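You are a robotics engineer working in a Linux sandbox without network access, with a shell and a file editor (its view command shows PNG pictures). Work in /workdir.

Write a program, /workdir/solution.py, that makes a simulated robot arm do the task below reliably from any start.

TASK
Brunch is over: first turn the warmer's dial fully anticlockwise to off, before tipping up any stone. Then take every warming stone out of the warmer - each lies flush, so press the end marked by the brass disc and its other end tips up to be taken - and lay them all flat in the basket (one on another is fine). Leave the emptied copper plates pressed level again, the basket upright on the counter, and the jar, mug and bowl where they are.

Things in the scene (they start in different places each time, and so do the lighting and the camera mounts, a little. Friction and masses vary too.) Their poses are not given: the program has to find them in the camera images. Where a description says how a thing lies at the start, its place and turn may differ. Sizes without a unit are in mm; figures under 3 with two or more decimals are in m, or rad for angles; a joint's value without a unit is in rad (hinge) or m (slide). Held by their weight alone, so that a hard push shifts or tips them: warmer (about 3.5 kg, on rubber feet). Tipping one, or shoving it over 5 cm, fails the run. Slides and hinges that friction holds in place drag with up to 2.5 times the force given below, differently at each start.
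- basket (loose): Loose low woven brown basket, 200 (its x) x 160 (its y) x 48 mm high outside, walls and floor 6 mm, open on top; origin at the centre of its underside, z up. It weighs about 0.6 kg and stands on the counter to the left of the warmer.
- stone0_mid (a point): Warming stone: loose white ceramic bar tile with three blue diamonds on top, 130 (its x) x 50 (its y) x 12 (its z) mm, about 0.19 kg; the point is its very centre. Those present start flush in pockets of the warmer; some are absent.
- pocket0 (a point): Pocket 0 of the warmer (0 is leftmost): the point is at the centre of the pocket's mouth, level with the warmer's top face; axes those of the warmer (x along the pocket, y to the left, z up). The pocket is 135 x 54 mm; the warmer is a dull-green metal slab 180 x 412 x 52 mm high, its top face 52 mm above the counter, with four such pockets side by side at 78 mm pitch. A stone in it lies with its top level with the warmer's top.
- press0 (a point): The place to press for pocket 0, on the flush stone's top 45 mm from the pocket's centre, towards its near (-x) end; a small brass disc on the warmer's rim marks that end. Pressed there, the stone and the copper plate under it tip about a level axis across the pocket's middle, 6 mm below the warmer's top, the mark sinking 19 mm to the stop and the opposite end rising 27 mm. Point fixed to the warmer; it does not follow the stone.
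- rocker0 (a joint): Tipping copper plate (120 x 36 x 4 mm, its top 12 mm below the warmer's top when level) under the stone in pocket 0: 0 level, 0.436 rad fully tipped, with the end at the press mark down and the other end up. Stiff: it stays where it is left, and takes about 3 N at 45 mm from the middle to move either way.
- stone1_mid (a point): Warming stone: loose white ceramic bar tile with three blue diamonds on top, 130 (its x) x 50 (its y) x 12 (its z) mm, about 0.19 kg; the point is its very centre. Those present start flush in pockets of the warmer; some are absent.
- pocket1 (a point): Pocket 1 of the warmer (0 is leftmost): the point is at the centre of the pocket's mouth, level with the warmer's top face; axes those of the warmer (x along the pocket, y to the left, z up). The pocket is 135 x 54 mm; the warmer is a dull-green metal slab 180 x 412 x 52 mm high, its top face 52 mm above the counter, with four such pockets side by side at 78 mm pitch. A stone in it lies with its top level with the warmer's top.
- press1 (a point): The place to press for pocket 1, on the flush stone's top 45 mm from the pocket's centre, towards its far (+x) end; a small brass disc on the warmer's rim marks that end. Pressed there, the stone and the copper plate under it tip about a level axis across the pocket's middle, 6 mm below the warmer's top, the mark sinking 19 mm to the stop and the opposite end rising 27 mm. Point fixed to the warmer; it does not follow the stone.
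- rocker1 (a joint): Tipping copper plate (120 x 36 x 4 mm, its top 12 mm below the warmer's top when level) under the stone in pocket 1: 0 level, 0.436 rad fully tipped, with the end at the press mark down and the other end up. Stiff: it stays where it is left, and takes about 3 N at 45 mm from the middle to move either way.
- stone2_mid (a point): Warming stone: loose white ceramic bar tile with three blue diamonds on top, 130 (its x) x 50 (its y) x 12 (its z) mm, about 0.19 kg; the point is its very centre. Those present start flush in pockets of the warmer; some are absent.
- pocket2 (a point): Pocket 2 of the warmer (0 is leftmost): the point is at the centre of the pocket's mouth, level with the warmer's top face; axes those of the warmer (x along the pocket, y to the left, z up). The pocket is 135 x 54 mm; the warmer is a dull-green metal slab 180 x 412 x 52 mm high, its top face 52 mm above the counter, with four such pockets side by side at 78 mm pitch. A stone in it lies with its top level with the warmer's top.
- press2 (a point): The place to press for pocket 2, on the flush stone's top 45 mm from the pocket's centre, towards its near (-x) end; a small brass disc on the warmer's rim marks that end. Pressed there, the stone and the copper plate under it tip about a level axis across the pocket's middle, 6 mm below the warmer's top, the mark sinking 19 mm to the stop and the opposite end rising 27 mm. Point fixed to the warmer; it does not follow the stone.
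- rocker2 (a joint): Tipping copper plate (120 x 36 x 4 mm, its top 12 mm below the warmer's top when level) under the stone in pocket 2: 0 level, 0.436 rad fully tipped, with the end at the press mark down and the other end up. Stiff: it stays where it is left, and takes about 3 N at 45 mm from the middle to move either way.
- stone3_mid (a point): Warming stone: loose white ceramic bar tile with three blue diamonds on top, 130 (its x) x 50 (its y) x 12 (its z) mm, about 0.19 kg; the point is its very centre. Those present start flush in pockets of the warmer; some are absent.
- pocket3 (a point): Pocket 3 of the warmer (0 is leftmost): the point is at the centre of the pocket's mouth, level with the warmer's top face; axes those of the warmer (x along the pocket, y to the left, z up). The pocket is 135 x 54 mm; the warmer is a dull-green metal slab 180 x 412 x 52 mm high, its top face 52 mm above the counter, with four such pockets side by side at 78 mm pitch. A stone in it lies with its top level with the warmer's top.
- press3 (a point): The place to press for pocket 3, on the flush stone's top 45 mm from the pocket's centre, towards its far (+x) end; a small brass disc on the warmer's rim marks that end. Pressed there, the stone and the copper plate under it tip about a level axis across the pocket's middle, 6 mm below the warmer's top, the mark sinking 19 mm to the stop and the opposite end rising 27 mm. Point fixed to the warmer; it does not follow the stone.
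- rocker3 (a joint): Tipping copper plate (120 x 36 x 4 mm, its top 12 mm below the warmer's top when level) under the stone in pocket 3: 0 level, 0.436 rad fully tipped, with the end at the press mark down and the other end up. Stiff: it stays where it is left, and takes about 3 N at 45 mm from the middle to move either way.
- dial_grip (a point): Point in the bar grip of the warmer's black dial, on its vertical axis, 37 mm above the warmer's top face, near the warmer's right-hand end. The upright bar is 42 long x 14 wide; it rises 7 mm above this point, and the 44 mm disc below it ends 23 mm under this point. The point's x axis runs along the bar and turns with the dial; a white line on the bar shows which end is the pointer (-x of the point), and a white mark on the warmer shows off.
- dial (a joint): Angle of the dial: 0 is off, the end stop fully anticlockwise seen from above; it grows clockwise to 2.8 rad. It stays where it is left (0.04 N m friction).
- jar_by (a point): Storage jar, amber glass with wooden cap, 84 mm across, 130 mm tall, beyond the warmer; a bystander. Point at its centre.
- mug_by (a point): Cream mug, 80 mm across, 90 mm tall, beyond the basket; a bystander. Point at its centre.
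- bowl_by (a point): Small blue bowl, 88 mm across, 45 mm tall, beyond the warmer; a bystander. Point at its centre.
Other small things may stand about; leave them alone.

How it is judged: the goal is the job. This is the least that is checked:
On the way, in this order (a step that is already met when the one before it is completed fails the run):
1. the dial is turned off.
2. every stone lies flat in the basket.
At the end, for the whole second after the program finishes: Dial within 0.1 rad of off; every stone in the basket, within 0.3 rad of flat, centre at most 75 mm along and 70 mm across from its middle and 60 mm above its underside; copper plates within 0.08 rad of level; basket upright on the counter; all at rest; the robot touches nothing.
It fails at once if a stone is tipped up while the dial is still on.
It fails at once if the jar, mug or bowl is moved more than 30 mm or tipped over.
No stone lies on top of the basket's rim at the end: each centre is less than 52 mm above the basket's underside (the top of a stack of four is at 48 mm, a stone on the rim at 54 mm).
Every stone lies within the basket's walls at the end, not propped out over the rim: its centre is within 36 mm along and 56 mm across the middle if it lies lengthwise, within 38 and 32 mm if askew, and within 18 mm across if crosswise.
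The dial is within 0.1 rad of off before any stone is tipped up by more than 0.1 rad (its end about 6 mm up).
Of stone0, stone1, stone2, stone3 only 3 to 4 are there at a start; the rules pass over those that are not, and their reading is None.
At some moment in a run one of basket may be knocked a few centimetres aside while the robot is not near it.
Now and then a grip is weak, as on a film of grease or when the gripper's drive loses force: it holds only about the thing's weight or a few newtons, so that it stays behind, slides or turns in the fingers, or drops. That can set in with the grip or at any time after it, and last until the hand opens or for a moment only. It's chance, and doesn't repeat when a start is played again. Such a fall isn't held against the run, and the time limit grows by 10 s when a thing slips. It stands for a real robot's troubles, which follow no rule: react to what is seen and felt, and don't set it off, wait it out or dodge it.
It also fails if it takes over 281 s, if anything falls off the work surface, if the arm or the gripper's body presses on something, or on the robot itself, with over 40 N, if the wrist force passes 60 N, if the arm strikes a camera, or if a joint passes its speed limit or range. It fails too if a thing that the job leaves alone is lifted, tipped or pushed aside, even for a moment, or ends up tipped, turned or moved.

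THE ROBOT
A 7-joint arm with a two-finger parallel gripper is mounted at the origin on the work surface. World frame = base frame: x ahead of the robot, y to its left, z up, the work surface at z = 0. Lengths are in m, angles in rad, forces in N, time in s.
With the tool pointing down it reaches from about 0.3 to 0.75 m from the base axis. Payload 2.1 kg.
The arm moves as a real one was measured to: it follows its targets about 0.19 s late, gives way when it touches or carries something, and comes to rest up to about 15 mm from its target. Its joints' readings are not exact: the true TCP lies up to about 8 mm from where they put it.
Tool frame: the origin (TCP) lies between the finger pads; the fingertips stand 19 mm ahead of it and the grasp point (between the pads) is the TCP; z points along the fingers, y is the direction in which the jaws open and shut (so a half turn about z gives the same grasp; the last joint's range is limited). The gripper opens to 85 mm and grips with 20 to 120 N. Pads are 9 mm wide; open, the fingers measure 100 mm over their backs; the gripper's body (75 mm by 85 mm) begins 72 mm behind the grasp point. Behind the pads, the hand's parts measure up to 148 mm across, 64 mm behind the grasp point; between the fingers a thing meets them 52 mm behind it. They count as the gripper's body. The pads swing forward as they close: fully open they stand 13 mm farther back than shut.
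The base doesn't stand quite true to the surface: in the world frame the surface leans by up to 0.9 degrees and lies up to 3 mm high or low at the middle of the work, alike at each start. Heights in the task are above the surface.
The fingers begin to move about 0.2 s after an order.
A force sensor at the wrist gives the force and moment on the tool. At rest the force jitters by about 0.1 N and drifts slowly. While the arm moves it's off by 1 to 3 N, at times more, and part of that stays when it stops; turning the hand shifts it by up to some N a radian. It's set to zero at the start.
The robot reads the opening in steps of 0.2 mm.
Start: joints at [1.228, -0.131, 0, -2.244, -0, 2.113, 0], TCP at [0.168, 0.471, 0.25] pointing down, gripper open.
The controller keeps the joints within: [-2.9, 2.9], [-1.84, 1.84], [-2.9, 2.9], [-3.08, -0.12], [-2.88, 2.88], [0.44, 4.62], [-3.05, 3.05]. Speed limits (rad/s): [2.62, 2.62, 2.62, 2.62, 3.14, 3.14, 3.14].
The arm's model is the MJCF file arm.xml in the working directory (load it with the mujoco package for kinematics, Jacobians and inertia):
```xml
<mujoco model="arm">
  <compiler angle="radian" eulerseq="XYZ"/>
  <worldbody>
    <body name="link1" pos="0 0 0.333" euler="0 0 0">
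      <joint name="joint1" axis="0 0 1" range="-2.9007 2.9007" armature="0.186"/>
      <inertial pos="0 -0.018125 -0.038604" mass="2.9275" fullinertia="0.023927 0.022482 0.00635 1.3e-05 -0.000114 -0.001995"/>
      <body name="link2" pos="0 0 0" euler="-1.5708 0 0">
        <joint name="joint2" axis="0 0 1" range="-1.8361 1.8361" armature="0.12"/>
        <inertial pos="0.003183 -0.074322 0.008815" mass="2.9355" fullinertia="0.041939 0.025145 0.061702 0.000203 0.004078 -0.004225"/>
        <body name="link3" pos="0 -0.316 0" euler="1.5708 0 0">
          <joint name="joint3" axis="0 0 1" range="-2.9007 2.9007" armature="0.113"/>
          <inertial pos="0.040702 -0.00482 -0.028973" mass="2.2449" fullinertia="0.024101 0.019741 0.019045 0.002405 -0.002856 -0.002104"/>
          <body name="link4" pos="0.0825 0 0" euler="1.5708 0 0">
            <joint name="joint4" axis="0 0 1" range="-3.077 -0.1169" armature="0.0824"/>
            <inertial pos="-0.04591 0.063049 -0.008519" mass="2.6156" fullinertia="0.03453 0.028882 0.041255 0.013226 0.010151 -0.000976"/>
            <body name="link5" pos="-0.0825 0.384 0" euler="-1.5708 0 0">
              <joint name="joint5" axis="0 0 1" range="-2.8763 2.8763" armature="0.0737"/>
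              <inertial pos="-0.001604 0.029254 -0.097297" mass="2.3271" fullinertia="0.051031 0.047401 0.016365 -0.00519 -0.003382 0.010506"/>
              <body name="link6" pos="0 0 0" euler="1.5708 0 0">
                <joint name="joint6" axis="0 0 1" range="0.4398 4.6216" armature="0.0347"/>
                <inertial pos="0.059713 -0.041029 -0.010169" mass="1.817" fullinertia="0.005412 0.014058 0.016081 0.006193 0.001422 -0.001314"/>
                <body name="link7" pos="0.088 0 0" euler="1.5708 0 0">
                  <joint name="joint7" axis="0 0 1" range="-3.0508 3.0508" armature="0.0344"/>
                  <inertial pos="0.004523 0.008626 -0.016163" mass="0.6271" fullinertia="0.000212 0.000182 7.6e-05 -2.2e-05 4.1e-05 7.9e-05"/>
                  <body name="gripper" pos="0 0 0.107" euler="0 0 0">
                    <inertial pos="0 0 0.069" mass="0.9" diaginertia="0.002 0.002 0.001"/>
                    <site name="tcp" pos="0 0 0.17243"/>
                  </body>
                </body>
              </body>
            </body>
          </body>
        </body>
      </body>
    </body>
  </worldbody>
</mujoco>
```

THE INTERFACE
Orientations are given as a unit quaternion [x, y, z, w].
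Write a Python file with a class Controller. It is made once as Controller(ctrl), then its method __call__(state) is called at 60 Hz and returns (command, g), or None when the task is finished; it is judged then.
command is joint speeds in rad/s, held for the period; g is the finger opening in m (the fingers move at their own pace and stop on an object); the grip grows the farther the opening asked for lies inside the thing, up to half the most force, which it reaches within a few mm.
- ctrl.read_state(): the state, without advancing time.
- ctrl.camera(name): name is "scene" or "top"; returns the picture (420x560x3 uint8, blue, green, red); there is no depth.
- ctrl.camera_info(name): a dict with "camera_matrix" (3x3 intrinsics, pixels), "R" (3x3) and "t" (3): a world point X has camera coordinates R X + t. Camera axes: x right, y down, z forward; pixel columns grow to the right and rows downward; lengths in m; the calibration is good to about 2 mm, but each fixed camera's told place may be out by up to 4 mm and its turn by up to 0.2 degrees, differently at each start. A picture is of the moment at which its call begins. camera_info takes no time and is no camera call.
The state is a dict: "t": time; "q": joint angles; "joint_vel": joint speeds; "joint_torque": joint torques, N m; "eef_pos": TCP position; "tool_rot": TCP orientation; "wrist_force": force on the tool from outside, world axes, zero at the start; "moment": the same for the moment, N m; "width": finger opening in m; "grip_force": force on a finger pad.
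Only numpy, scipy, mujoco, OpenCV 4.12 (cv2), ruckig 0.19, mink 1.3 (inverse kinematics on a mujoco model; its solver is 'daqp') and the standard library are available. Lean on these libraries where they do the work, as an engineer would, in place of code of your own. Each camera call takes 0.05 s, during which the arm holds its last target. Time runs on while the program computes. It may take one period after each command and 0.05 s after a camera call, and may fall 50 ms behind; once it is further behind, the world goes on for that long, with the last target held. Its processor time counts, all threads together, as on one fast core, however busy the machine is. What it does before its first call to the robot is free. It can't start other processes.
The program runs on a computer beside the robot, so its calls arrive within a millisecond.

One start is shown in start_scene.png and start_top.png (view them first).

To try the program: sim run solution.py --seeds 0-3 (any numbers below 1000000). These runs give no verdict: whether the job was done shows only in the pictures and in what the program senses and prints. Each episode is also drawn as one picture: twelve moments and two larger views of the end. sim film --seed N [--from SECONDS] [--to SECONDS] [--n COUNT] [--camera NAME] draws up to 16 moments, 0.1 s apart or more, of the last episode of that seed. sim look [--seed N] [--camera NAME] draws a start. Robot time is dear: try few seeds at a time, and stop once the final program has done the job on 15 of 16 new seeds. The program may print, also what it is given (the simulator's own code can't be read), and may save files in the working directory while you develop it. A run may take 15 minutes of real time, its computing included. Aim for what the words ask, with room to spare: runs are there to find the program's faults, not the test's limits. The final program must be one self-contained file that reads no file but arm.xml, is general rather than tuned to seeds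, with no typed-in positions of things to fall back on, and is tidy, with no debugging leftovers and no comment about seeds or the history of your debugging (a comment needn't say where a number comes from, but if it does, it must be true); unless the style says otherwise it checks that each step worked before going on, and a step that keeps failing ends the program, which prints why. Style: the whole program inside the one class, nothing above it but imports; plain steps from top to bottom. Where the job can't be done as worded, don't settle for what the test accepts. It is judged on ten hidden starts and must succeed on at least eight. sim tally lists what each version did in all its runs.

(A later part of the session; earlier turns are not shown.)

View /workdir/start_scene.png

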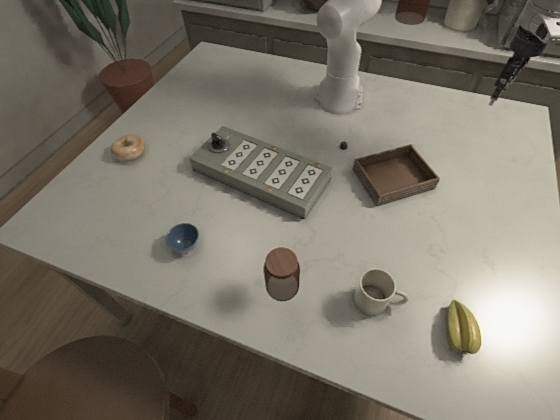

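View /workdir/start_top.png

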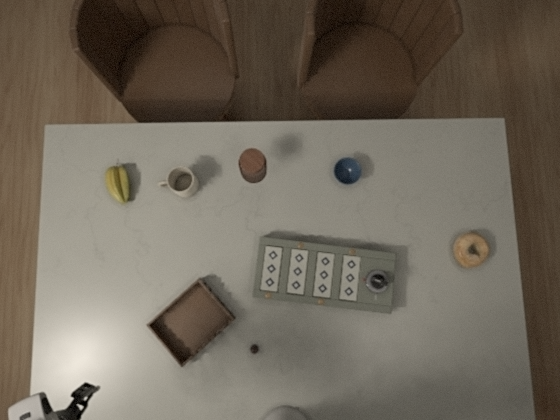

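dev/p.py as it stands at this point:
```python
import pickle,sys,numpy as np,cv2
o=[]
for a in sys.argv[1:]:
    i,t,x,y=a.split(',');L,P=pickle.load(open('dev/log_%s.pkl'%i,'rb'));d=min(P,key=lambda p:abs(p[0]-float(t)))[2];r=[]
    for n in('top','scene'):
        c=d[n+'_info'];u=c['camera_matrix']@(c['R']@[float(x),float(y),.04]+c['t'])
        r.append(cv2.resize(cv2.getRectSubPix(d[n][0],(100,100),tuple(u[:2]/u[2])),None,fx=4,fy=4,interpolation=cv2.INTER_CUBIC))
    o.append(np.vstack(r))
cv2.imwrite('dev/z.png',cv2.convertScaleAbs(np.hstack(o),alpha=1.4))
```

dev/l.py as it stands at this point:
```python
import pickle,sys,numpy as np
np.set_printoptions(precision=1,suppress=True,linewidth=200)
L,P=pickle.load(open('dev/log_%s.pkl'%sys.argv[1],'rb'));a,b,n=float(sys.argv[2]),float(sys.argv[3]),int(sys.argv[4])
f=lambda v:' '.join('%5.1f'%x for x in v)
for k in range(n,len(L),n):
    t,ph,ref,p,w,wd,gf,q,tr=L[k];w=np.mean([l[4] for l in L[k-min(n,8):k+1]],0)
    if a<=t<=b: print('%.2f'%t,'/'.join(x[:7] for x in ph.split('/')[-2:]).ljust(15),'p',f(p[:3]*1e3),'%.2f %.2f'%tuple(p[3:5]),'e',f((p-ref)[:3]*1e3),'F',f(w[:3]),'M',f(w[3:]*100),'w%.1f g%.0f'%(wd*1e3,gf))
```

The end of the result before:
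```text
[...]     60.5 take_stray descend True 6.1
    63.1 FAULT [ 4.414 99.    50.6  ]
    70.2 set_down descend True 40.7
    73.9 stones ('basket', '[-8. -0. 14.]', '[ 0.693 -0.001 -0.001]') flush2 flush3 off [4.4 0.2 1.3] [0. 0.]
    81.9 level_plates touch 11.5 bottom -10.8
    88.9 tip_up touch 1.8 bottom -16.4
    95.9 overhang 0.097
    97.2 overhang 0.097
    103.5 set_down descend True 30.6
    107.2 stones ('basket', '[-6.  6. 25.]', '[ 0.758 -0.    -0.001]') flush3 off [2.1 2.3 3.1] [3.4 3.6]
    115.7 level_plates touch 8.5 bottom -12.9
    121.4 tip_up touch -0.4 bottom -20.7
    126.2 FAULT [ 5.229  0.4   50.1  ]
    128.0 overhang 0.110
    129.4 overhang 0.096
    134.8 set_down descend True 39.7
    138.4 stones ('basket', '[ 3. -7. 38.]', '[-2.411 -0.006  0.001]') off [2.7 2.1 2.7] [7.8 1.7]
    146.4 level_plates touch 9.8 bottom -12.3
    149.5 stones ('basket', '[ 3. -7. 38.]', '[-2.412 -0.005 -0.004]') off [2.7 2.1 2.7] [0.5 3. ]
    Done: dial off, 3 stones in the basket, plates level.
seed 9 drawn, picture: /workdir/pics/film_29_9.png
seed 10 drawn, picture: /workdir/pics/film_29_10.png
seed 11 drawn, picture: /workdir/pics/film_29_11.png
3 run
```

```bash
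cd /workdir; cp dev/log_* dev/old/; python dev/p.py 586_192,103.3,.5,.2 536_113,40.2,.4,.38 503_073,41.4,.35,.17 503_073,54.8,.35,.17; python dev/l.py 503_073 46.8 52 18; python dev/l.py 503_073 34.5 38.5 12
```

View /workdir/dev/z.png

View /workdir/pics/film_29_9.png

```text
46.96 descend/move    p 329.4 188.4  22.2 -0.30 0.00 e  -3.7  -2.1   4.8 F  -1.2   0.6  -0.3 M   6.3  -6.4   0.8 w72.0 g0
47.26 take_st/move    p 330.9 189.2  14.6 -0.30 0.00 e  -2.2  -1.4  -0.4 F  -5.0  -2.1   9.1 M -41.8 117.0  13.9 w72.0 g7
47.56 take_st/settle  p 331.0 189.2  14.7 -0.30 0.00 e  -2.1  -1.4  -5.9 F  -6.7  -3.0   8.4 M -69.6 157.9  17.4 w72.0 g3
47.86 take_st/settle  p 339.5 193.7  19.0 -0.30 -0.01 e   6.4   3.1  -1.6 F  -0.5   0.6   0.3 M   7.2  -7.3   0.5 w72.0 g0
48.16 take_st/settle  p 337.0 192.2  18.1 -0.30 -0.00 e   3.8   1.6  -2.5 F  -0.8   0.7  -0.3 M   5.6  -4.0   0.8 w72.0 g0
48.46 take_st/settle  p 336.1 191.7  19.2 -0.30 0.00 e   2.9   1.1  -1.5 F  -0.7   0.6   0.2 M   6.4  -5.4   0.4 w72.0 g0
48.76 take_st/settle  p 334.3 190.7  20.9 -0.30 0.00 e   1.1   0.1   0.2 F  -0.7   0.5   0.3 M   6.0  -6.1   0.9 w72.0 g0
49.06 grip/close_o    p 332.7 190.0  21.0 -0.30 0.00 e  -0.5  -0.6   0.3 F  -0.7   0.6   0.2 M   5.8  -5.3   0.8 w72.0 g0
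49.36 grip/close_o    p 332.7 190.0  21.0 -0.30 0.00 e  -0.5  -0.5   0.3 F  -0.6   0.8   0.3 M   6.0  -5.6   1.0 w64.8 g0
49.66 grip/close_o    p 332.9 190.2  21.4 -0.30 0.00 e  -0.3  -0.3   0.7 F  -0.6   1.0   0.5 M  10.6  -8.7   1.1 w55.8 g0
49.96 grip/close_o    p 333.3 190.5  22.2 -0.30 0.00 e   0.2  -0.0   1.3 F  -0.8   0.6   1.4 M   0.3   1.5   0.6 w47.4 g45
50.26 grip/close_o    p 332.7 190.1  22.2 -0.30 0.00 e  -0.5  -0.4   1.4 F  -0.3   0.7   0.1 M   9.0  -8.9   0.5 w47.8 g39
50.56 descend/move    p 332.7 190.1  22.2 -0.30 0.00 e   0.0   0.0   0.0 F  -0.4   0.7  -0.0 M  10.7  -9.1   0.2 w47.8 g38
50.86 let_go/wait     p 332.5 190.0  22.1 -0.30 0.00 e  -0.2  -0.1  -0.1 F  -0.7   0.7  -0.1 M   7.5  -6.9   0.6 w58.8 g0
51.16 let_go/wait     p 332.4 190.0  22.1 -0.30 0.00 e  -0.2  -0.1  -0.1 F  -0.6   0.7   0.1 M   5.8  -5.4   0.6 w72.0 g0
51.46 let_go/move     p 332.2 189.9  22.5 -0.30 0.00 e  -0.2  -0.1 -19.7 F  -0.8   0.7   0.0 M   6.1  -6.0   0.6 w72.0 g0
51.76 let_go/move     p 332.3 190.1  54.6 -0.31 0.01 e  -0.1   0.0 -46.0 F  -1.3   1.4  -0.9 M   5.7  -4.7   0.5 w72.0 g0
34.53 lay_in_/settle  p 512.5 127.9 133.1 -0.14 0.11 e -13.0  11.2  -2.7 F  -2.2   2.5  -1.1 M  17.7 -12.5  -1.4 w46.3 g69
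34.73 lay_in_/settle  p 518.8 113.8 133.6 -0.16 0.10 e  -6.8  -2.8  -2.2 F  -0.9   0.2  -1.3 M  -5.4 -29.1   1.7 w46.3 g69
34.93 lay_in_/settle  p 521.5 113.5 134.2 -0.16 0.09 e  -4.1  -3.1  -1.6 F  -0.2   0.3  -1.2 M  -1.8 -27.0   1.0 w46.3 g69
35.13 descend/move    p 522.9 115.9 135.5 -0.16 0.09 e  -2.7  -0.7  -0.3 F  -0.4   0.6  -1.2 M  -0.0 -24.7   0.5 w46.3 g69
35.33 descend/move    p 524.4 117.1 136.9 -0.16 0.09 e  -1.2   0.5   5.3 F  -0.5   0.8  -1.2 M   1.0 -25.2   0.2 w46.3 g69
35.53 descend/move    p 524.4 117.2 136.4 -0.16 0.09 e  -1.1   0.5  10.7 F  -0.5   0.5  -0.9 M   0.1 -22.4   0.6 w50.4 g0
35.73 descend/move    p 525.5 117.2 131.0 -0.16 0.09 e  -0.0   0.6  11.4 F  -0.6   0.7   0.6 M   1.3 -16.1   0.6 w50.6 g0
35.93 descend/move    p 526.3 117.1 120.1 -0.16 0.09 e   0.8   0.4   6.5 F  -0.4   0.4   0.9 M   1.2 -16.9   0.2 w50.6 g0
36.13 descend/move    p 527.0 117.1 111.4 -0.16 0.09 e   1.4   0.5   3.7 F  -0.5   0.1  -0.1 M   2.1 -17.1   0.7 w50.6 g0
36.33 descend/move    p 527.3 117.1 106.7 -0.16 0.09 e   1.7   0.5   5.1 F  -0.3   0.5   0.3 M   1.1 -17.9   0.6 w50.6 g0
36.53 descend/move    p 526.2 116.8 101.7 -0.16 0.09 e   0.7   0.2   6.1 F  -0.3   0.5   0.2 M   1.4 -16.5   0.7 w50.6 g0
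36.73 descend/move    p 525.3 116.6  95.2 -0.16 0.09 e  -0.3  -0.0   5.6 F  -0.6   0.2   0.3 M   2.0 -16.3   0.3 w50.6 g0
36.93 descend/move    p 525.3 116.7  88.6 -0.16 0.09 e  -0.3   0.0   5.0 F  -0.5  -0.1  -0.1 M   1.7 -16.6   0.7 w50.6 g0
37.13 descend/move    p 525.6 116.8  82.6 -0.16 0.09 e   0.0   0.2   5.0 F  -0.6   0.4  -0.0 M   1.9 -16.9   0.7 w50.6 g0
37.33 descend/move    p 525.7 116.9  76.8 -0.16 0.09 e   0.1   0.2   5.2 F  -0.5   0.6   0.4 M   1.4 -16.8   0.4 w50.6 g0
37.53 descend/move    p 525.6 116.8  70.9 -0.16 0.09 e   0.0   0.2   5.2 F  -0.6   0.6   1.1 M   5.8 -11.3   0.8 w50.6 g4
37.73 let_go/wait     p 525.8 117.0  70.9 -0.16 0.09 e   0.2   0.4   0.2 F  -3.2  -0.6   6.4 M -12.0  79.5  12.9 w50.6 g3
37.93 let_go/wait     p 525.6 116.9  70.0 -0.16 0.09 e   0.0   0.3  -0.7 F  -0.6   0.6   0.4 M   2.1 -16.7   1.0 w66.0 g0
38.13 let_go/wait     p 525.5 116.9  69.4 -0.16 0.09 e  -0.1   0.3  -1.3 F  -0.6   0.5   0.4 M   1.9 -16.5   0.1 w66.0 g0
38.33 let_go/move     p 525.5 116.9  69.4 -0.16 0.09 e   0.0   0.0  -6.6 F  -0.7   0.5   0.3 M   1.7 -16.6   0.5 w66.0 g0
```

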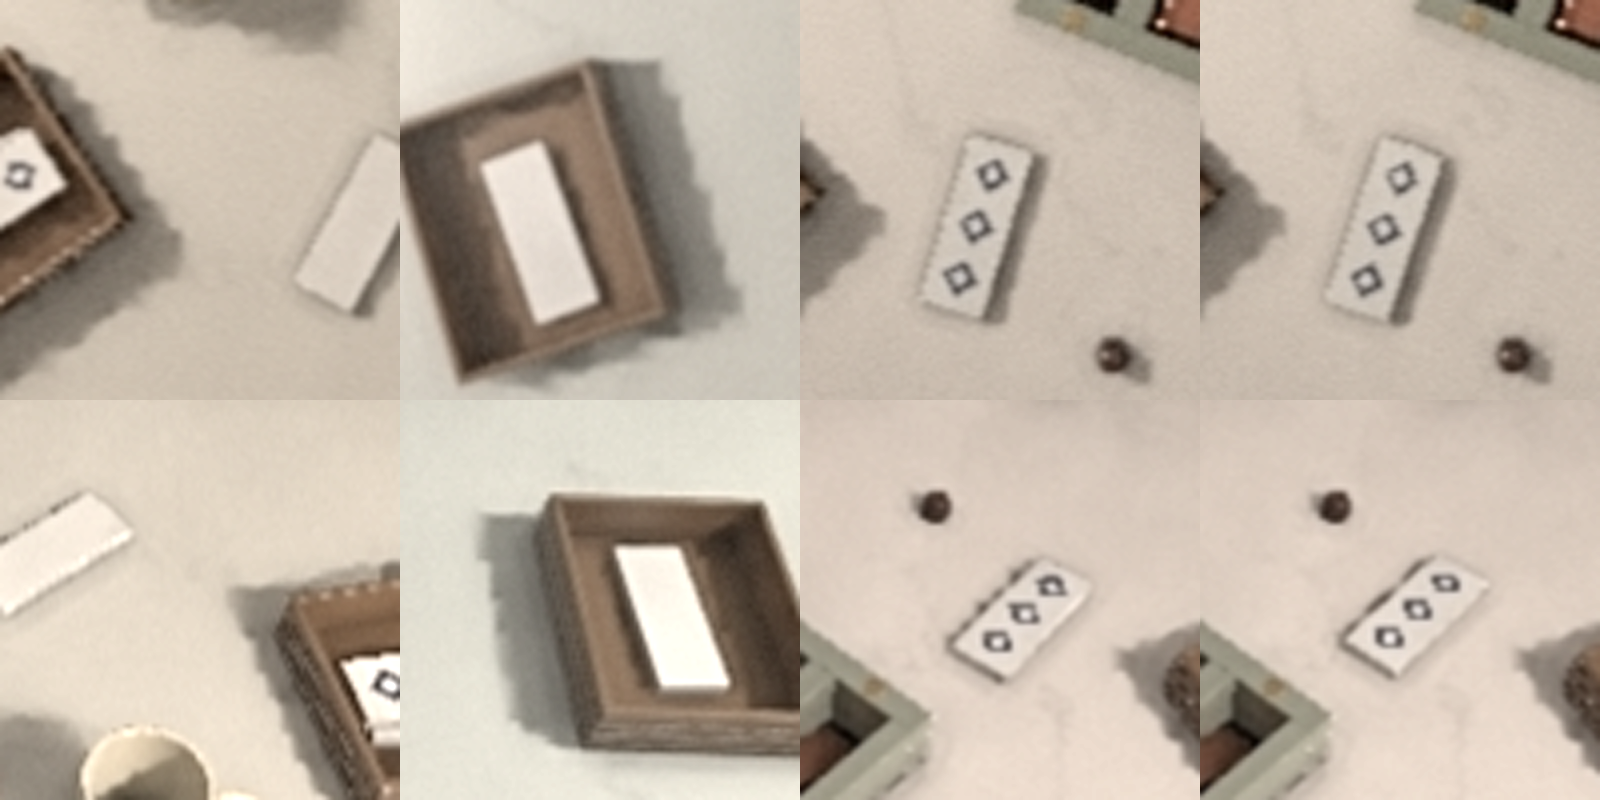

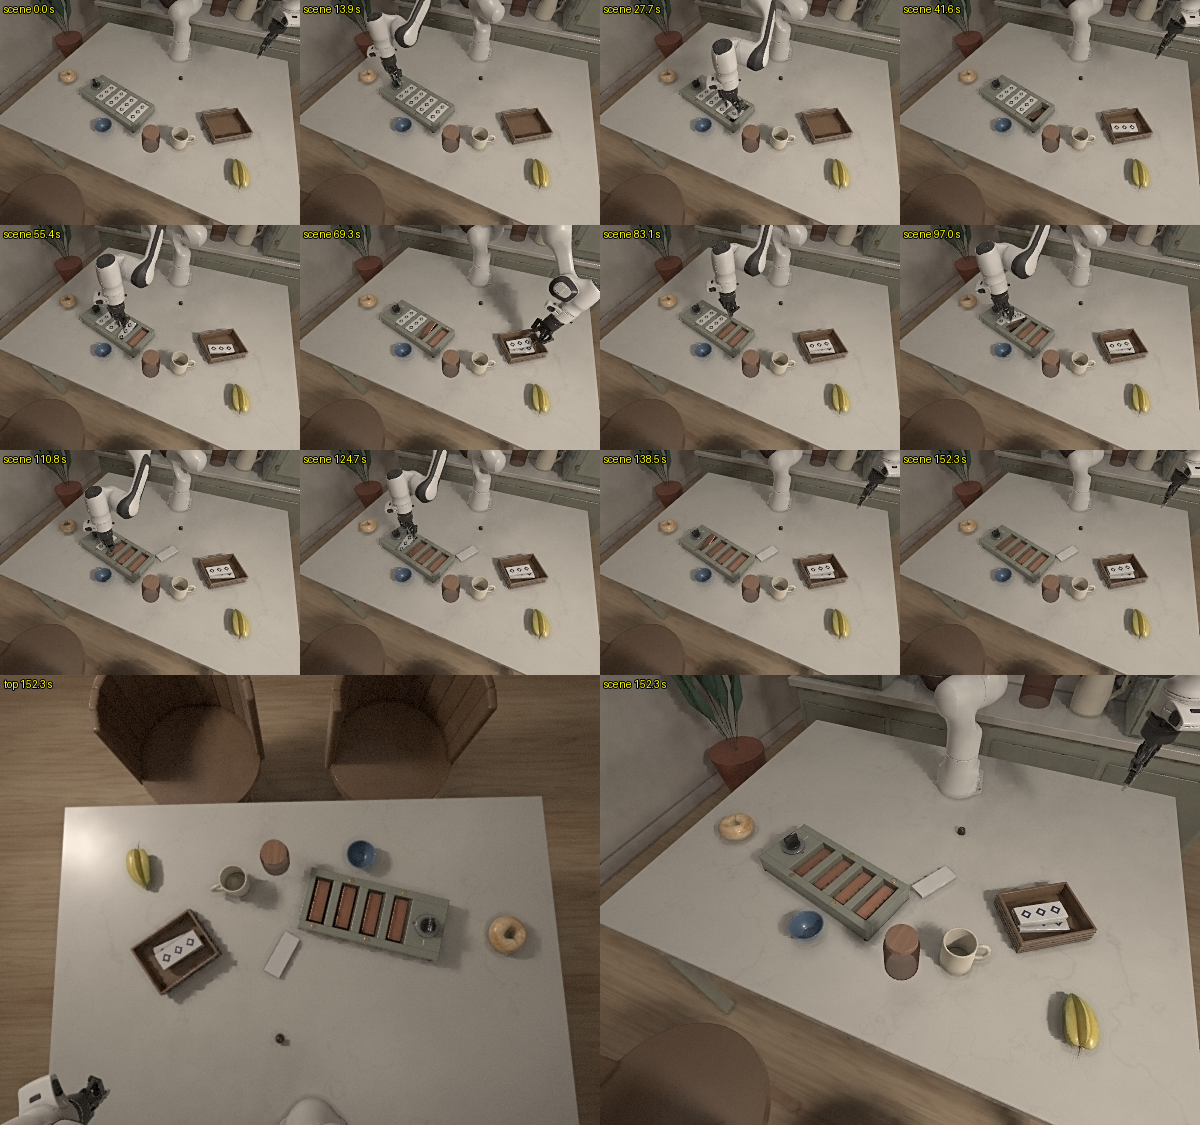

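```bash
cd /workdir; python dev/l.py 503_073 29.8 34.6 9; python dev/l.py 536_113 86 94 18
```

```bash
cd /workdir; sim film --seed 11 --from 31 --to 36 --n 12 --camera scene
```

```text
29.88 grip/close_o    p 605.2  59.9  72.0 -0.40 -0.00 e  -0.5  -0.5  -1.6 F  -0.5   0.6   0.2 M   4.3  -6.5   0.3 w61.8 g0
30.03 grip/close_o    p 605.5  60.4  72.2 -0.40 -0.00 e  -0.2  -0.1  -1.5 F  -0.5   0.7   0.5 M   7.3  -7.4   0.3 w57.3 g0
30.18 grip/close_o    p 605.7  60.7  72.3 -0.40 -0.00 e   0.0   0.3  -1.3 F  -0.6   0.8   0.5 M  10.2  -9.0   0.1 w52.8 g0
30.33 grip/close_o    p 606.3  61.5  72.8 -0.40 -0.00 e   0.7   1.0  -1.1 F  -1.3   1.1   1.9 M  19.1  10.5   3.7 w48.6 g27
30.48 grip/close_o    p 606.5  61.6  73.3 -0.40 -0.00 e   1.5   1.0  -1.3 F  -2.5   1.0   2.8 M  15.5  49.7   3.7 w46.9 g62
30.63 grip/close_o    p 606.5  61.6  73.3 -0.40 -0.00 e   1.7   0.8  -1.8 F  -1.6   1.1   2.3 M  17.5  27.1   1.7 w46.9 g62
30.78 grip/close_o    p 606.5  61.6  73.3 -0.40 -0.00 e   2.0   0.7  -2.2 F  -1.7   1.0   2.3 M  16.0  27.3   1.6 w46.9 g62
30.93 grip/close_o    p 606.5  61.6  73.3 -0.40 -0.00 e   2.2   0.6  -2.7 F  -1.6   1.0   2.3 M  14.8  27.0   1.6 w46.9 g62
31.08 take_fr/move    p 606.5  61.6  73.3 -0.40 -0.00 e  -0.8   0.3  -2.8 F  -1.6   0.9   2.0 M  13.7  25.4   2.1 w46.9 g62
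31.23 take_fr/move    p 606.7  61.5  73.5 -0.40 -0.00 e  -3.9   1.7 -13.7 F  -1.4   1.1   0.7 M  13.8  20.1   1.2 w46.9 g62
31.38 take_fr/move    p 610.2  60.4  77.7 -0.41 -0.01 e  -3.3   1.8 -19.3 F  -1.1   0.5  -1.4 M  -1.4   6.4   3.0 w46.9 g62
31.53 take_fr/wait    p 614.7  57.6  89.8 -0.41 -0.01 e   0.8  -0.7  -8.6 F  -1.0   0.2  -1.8 M -16.5  -0.8   6.8 w46.9 g62
31.68 take_fr/wait    p 616.8  56.3 101.0 -0.41 -0.01 e   3.0  -2.1   2.7 F  -0.9   0.1  -0.8 M -25.8  -1.6   8.8 w46.9 g62
31.83 take_fr/wait    p 615.9  56.9 103.2 -0.41 -0.00 e   2.0  -1.5   4.9 F  -0.7   0.1  -0.7 M -24.1  -3.1   8.1 w46.9 g62
31.98 take_fr/wait    p 614.9  57.5 102.8 -0.41 -0.00 e   1.0  -0.9   4.5 F  -0.7  -0.3  -1.2 M -31.1  -1.8   9.8 w46.9 g62
32.13 take_fr/move    p 614.0  58.0 101.9 -0.41 0.00 e   0.1  -0.4   3.1 F  -0.7  -0.1  -1.0 M -25.4  -3.2   9.1 w46.9 g62
32.28 take_fr/move    p 613.1  58.8 100.7 -0.41 0.00 e  -2.1   1.0  -6.2 F  -0.9   0.0  -0.9 M  -9.8  -1.9   5.0 w46.9 g60
32.43 take_fr/move    p 613.4  59.5 101.0 -0.41 0.00 e  -3.6   2.5 -17.9 F  -0.8   0.5  -1.0 M   4.9  -0.5   1.4 w46.9 g55
32.58 take_fr/move    p 615.6  59.6 107.4 -0.41 0.00 e  -3.3   3.4 -23.5 F  -1.4   0.7  -2.2 M  -1.1   2.1   2.8 w47.4 g45
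32.73 take_fr/move    p 618.7  57.9 122.9 -0.41 0.00 e  -1.5   2.3 -16.5 F  -1.2  -0.3  -2.7 M -32.6   6.8  10.8 w46.3 g69
32.88 take_fr/wait    p 621.6  56.0 140.0 -0.42 -0.00 e   1.4   0.4   0.0 F  -0.8   0.2  -1.4 M -18.6  -2.2   5.8 w46.3 g69
33.03 take_fr/wait    p 622.1  55.9 147.2 -0.42 -0.01 e   1.8   0.3   7.2 F  -0.4   0.7  -0.6 M   0.3 -10.1   0.5 w46.3 g69
33.18 take_fr/wait    p 621.0  55.8 145.9 -0.42 -0.00 e   0.7   0.2   5.9 F  -0.8   0.7  -1.1 M   1.9  -8.7   0.8 w46.3 g69
33.33 take_fr/wait    p 619.9  55.7 143.3 -0.41 0.00 e  -0.4   0.1   3.3 F  -0.5   0.7  -1.2 M   1.1 -10.0   0.4 w46.3 g69
33.58 lay_in_/move    p 618.8  55.7 140.0 -0.41 0.01 e  -0.5  -0.5   0.1 F  -0.5   0.8  -1.2 M   0.9 -10.3  -0.1 w46.3 g69
33.73 lay_in_/move    p 618.7  55.8 139.8 -0.41 0.01 e  12.5  -8.3   0.4 F  -0.5   0.6  -1.2 M   0.5 -11.4   0.6 w46.3 g69
33.88 lay_in_/move    p 614.2  59.9 136.9 -0.38 0.02 e  40.4 -24.0  -1.1 F   0.1  -0.2  -0.9 M  -5.2 -20.3   0.5 w46.3 g69
34.03 lay_in_/move    p 593.6  76.1 131.3 -0.31 0.04 e  59.6 -34.3  -4.9 F   2.3  -1.4  -0.1 M -49.9 -75.8   3.7 w46.3 g70
34.18 lay_in_/settle  p 570.0  97.5 141.9 -0.21 0.04 e  44.4 -19.1   6.1 F   6.7  -6.1   2.1 M -163.9 -205.7  13.8 w46.3 g69
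34.33 lay_in_/settle  p 527.0 127.3 138.9 -0.15 0.09 e   1.5  10.7   3.1 F  -2.5   0.7  -0.7 M  12.1  -5.9  -0.3 w46.3 g69
34.48 lay_in_/settle  p 512.3 131.5 133.6 -0.14 0.11 e -13.3  14.8  -2.2 F  -2.5   2.8  -0.9 M  23.4  -6.4  -2.6 w46.3 g69
86.23 travel/move     p 550.7 -114.7 124.0 -0.39 -0.01 e -23.8   9.0   5.1 F   0.8   1.0   0.8 M   3.7  -1.3  -0.4 w73.5 g0
86.53 travel/move     p 579.0 -127.7 111.2 -0.38 0.01 e   4.2  -3.8  -1.2 F   1.2   0.2  -0.0 M  -1.9 -10.6   0.0 w76.0 g0
86.83 travel/settle   p 578.3 -125.5 107.7 -0.37 0.01 e   3.4  -1.6   2.7 F   0.9   0.2   0.2 M   1.6  -5.1  -0.0 w76.0 g0
87.13 descend/move    p 575.7 -124.1 103.3 -0.37 0.01 e   0.8  -0.2  -0.9 F   0.9  -0.1   0.2 M   2.1  -3.8   0.9 w76.0 g0
87.43 descend/move    p 575.6 -124.1 100.1 -0.37 0.00 e   0.7  -0.2   4.8 F   0.9   0.3   0.4 M   2.0  -3.1   0.7 w76.0 g0
87.73 descend/move    p 572.6 -123.4  94.5 -0.37 -0.00 e  -2.3   0.5   8.2 F   0.9   0.4  -0.1 M   3.3  -1.9   0.8 w76.0 g0
88.03 descend/move    p 572.7 -123.0  84.1 -0.37 -0.00 e  -2.2   0.8   6.8 F   1.0   0.5   0.4 M   2.5  -3.0   0.7 w76.0 g0
88.33 take_fr/settle  p 572.6 -122.9  72.7 -0.37 0.00 e  -2.3   1.0  -2.2 F   1.0   0.3   0.1 M   2.4  -2.8   0.2 w76.0 g0
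88.63 take_fr/settle  p 574.6 -123.3  73.7 -0.37 -0.00 e  -0.3   0.6  -1.3 F   0.6   0.4   0.2 M   2.4  -2.2   0.4 w76.0 g0
88.93 grip/close_o    p 576.1 -123.6  74.8 -0.37 -0.01 e   1.2   0.3  -0.1 F   0.7   0.2  -0.0 M   3.0  -2.3   0.5 w76.0 g0
89.23 grip/close_o    p 576.1 -123.6  74.8 -0.37 -0.01 e   1.2   0.3  -0.1 F   0.8   0.2  -0.0 M   3.1  -1.8   0.4 w69.3 g0
89.53 grip/close_o    p 576.1 -123.6  74.8 -0.37 -0.01 e   1.2   0.3  -0.1 F   0.8   0.3   0.0 M   3.0  -2.5   0.3 w60.3 g0
89.83 grip/close_o    p 576.1 -123.5  74.8 -0.37 -0.01 e   1.2   0.3  -0.1 F   0.8   0.2   0.0 M   3.0  -2.4   0.6 w51.3 g0
90.13 grip/close_o    p 576.4 -123.6  75.6 -0.37 -0.01 e   2.9   0.0  -1.2 F  -1.7   0.9   3.5 M  16.9  74.9   1.6 w46.9 g62
90.43 grip/close_o    p 576.5 -123.6  75.6 -0.37 -0.01 e   4.0  -0.3  -2.9 F  -1.4   0.9   3.0 M  14.5  65.8   1.6 w46.9 g62
90.73 take_fr/move    p 576.5 -123.6  75.7 -0.37 -0.01 e  -1.8   0.7  -6.0 F  -1.3   0.7   2.1 M  13.9  61.6   0.8 w46.9 g62
91.03 take_fr/move    p 581.4 -124.7  84.1 -0.37 -0.00 e  -2.4   1.8 -16.3 F   0.3   0.1  -2.3 M   1.4  -3.7   0.1 w46.9 g62
91.33 take_fr/wait    p 587.3 -126.3 105.5 -0.37 -0.01 e   3.4   0.1   4.8 F   0.8  -0.2  -0.6 M -10.1  -7.2   3.7 w46.9 g62
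91.63 take_fr/wait    p 584.9 -125.9 104.4 -0.37 0.00 e   1.0   0.6   3.8 F   0.9   0.3  -1.5 M  -0.0  -9.2   0.5 w46.9 g62
91.93 take_fr/move    p 582.5 -126.0 102.5 -0.37 0.01 e  -3.5   1.2 -10.7 F   0.6   0.2  -1.3 M  -0.5  -8.4   0.4 w46.9 g62
92.23 take_fr/move    p 587.7 -127.6 114.6 -0.37 -0.00 e  -2.2   1.2 -22.0 F   0.2   0.6  -2.2 M   0.1  -8.1   1.1 w46.9 g62
92.53 take_fr/wait    p 592.4 -129.3 145.4 -0.37 -0.01 e   1.9  -0.2   5.4 F   0.8   0.2  -0.9 M  -0.6 -10.5   0.4 w46.9 g62
92.83 take_fr/wait    p 590.1 -128.9 144.5 -0.37 0.00 e  -0.4   0.1   4.5 F   0.9   0.1  -1.1 M   0.3  -8.6   0.5 w46.9 g62
93.23 lay_in_/move    p 588.4 -128.9 140.0 -0.37 0.01 e   1.6  -4.1   0.2 F   0.8   0.2  -1.5 M  -0.5  -9.8   0.2 w46.9 g62
93.62 lay_in_/move    p 571.3 -104.5 132.1 -0.33 0.03 e  24.0 -26.9  -5.9 F   1.3  -0.7  -1.8 M -13.0 -19.4   1.2 w46.9 g62
93.92 lay_in_/move    p 535.0 -56.5 135.9 -0.26 0.05 e  36.2 -42.6   0.3 F   0.7  -0.9  -1.2 M  -6.2 -24.3   1.4 w46.9 g62
```

```text
picture: /workdir/pics/part_0_11.png
```

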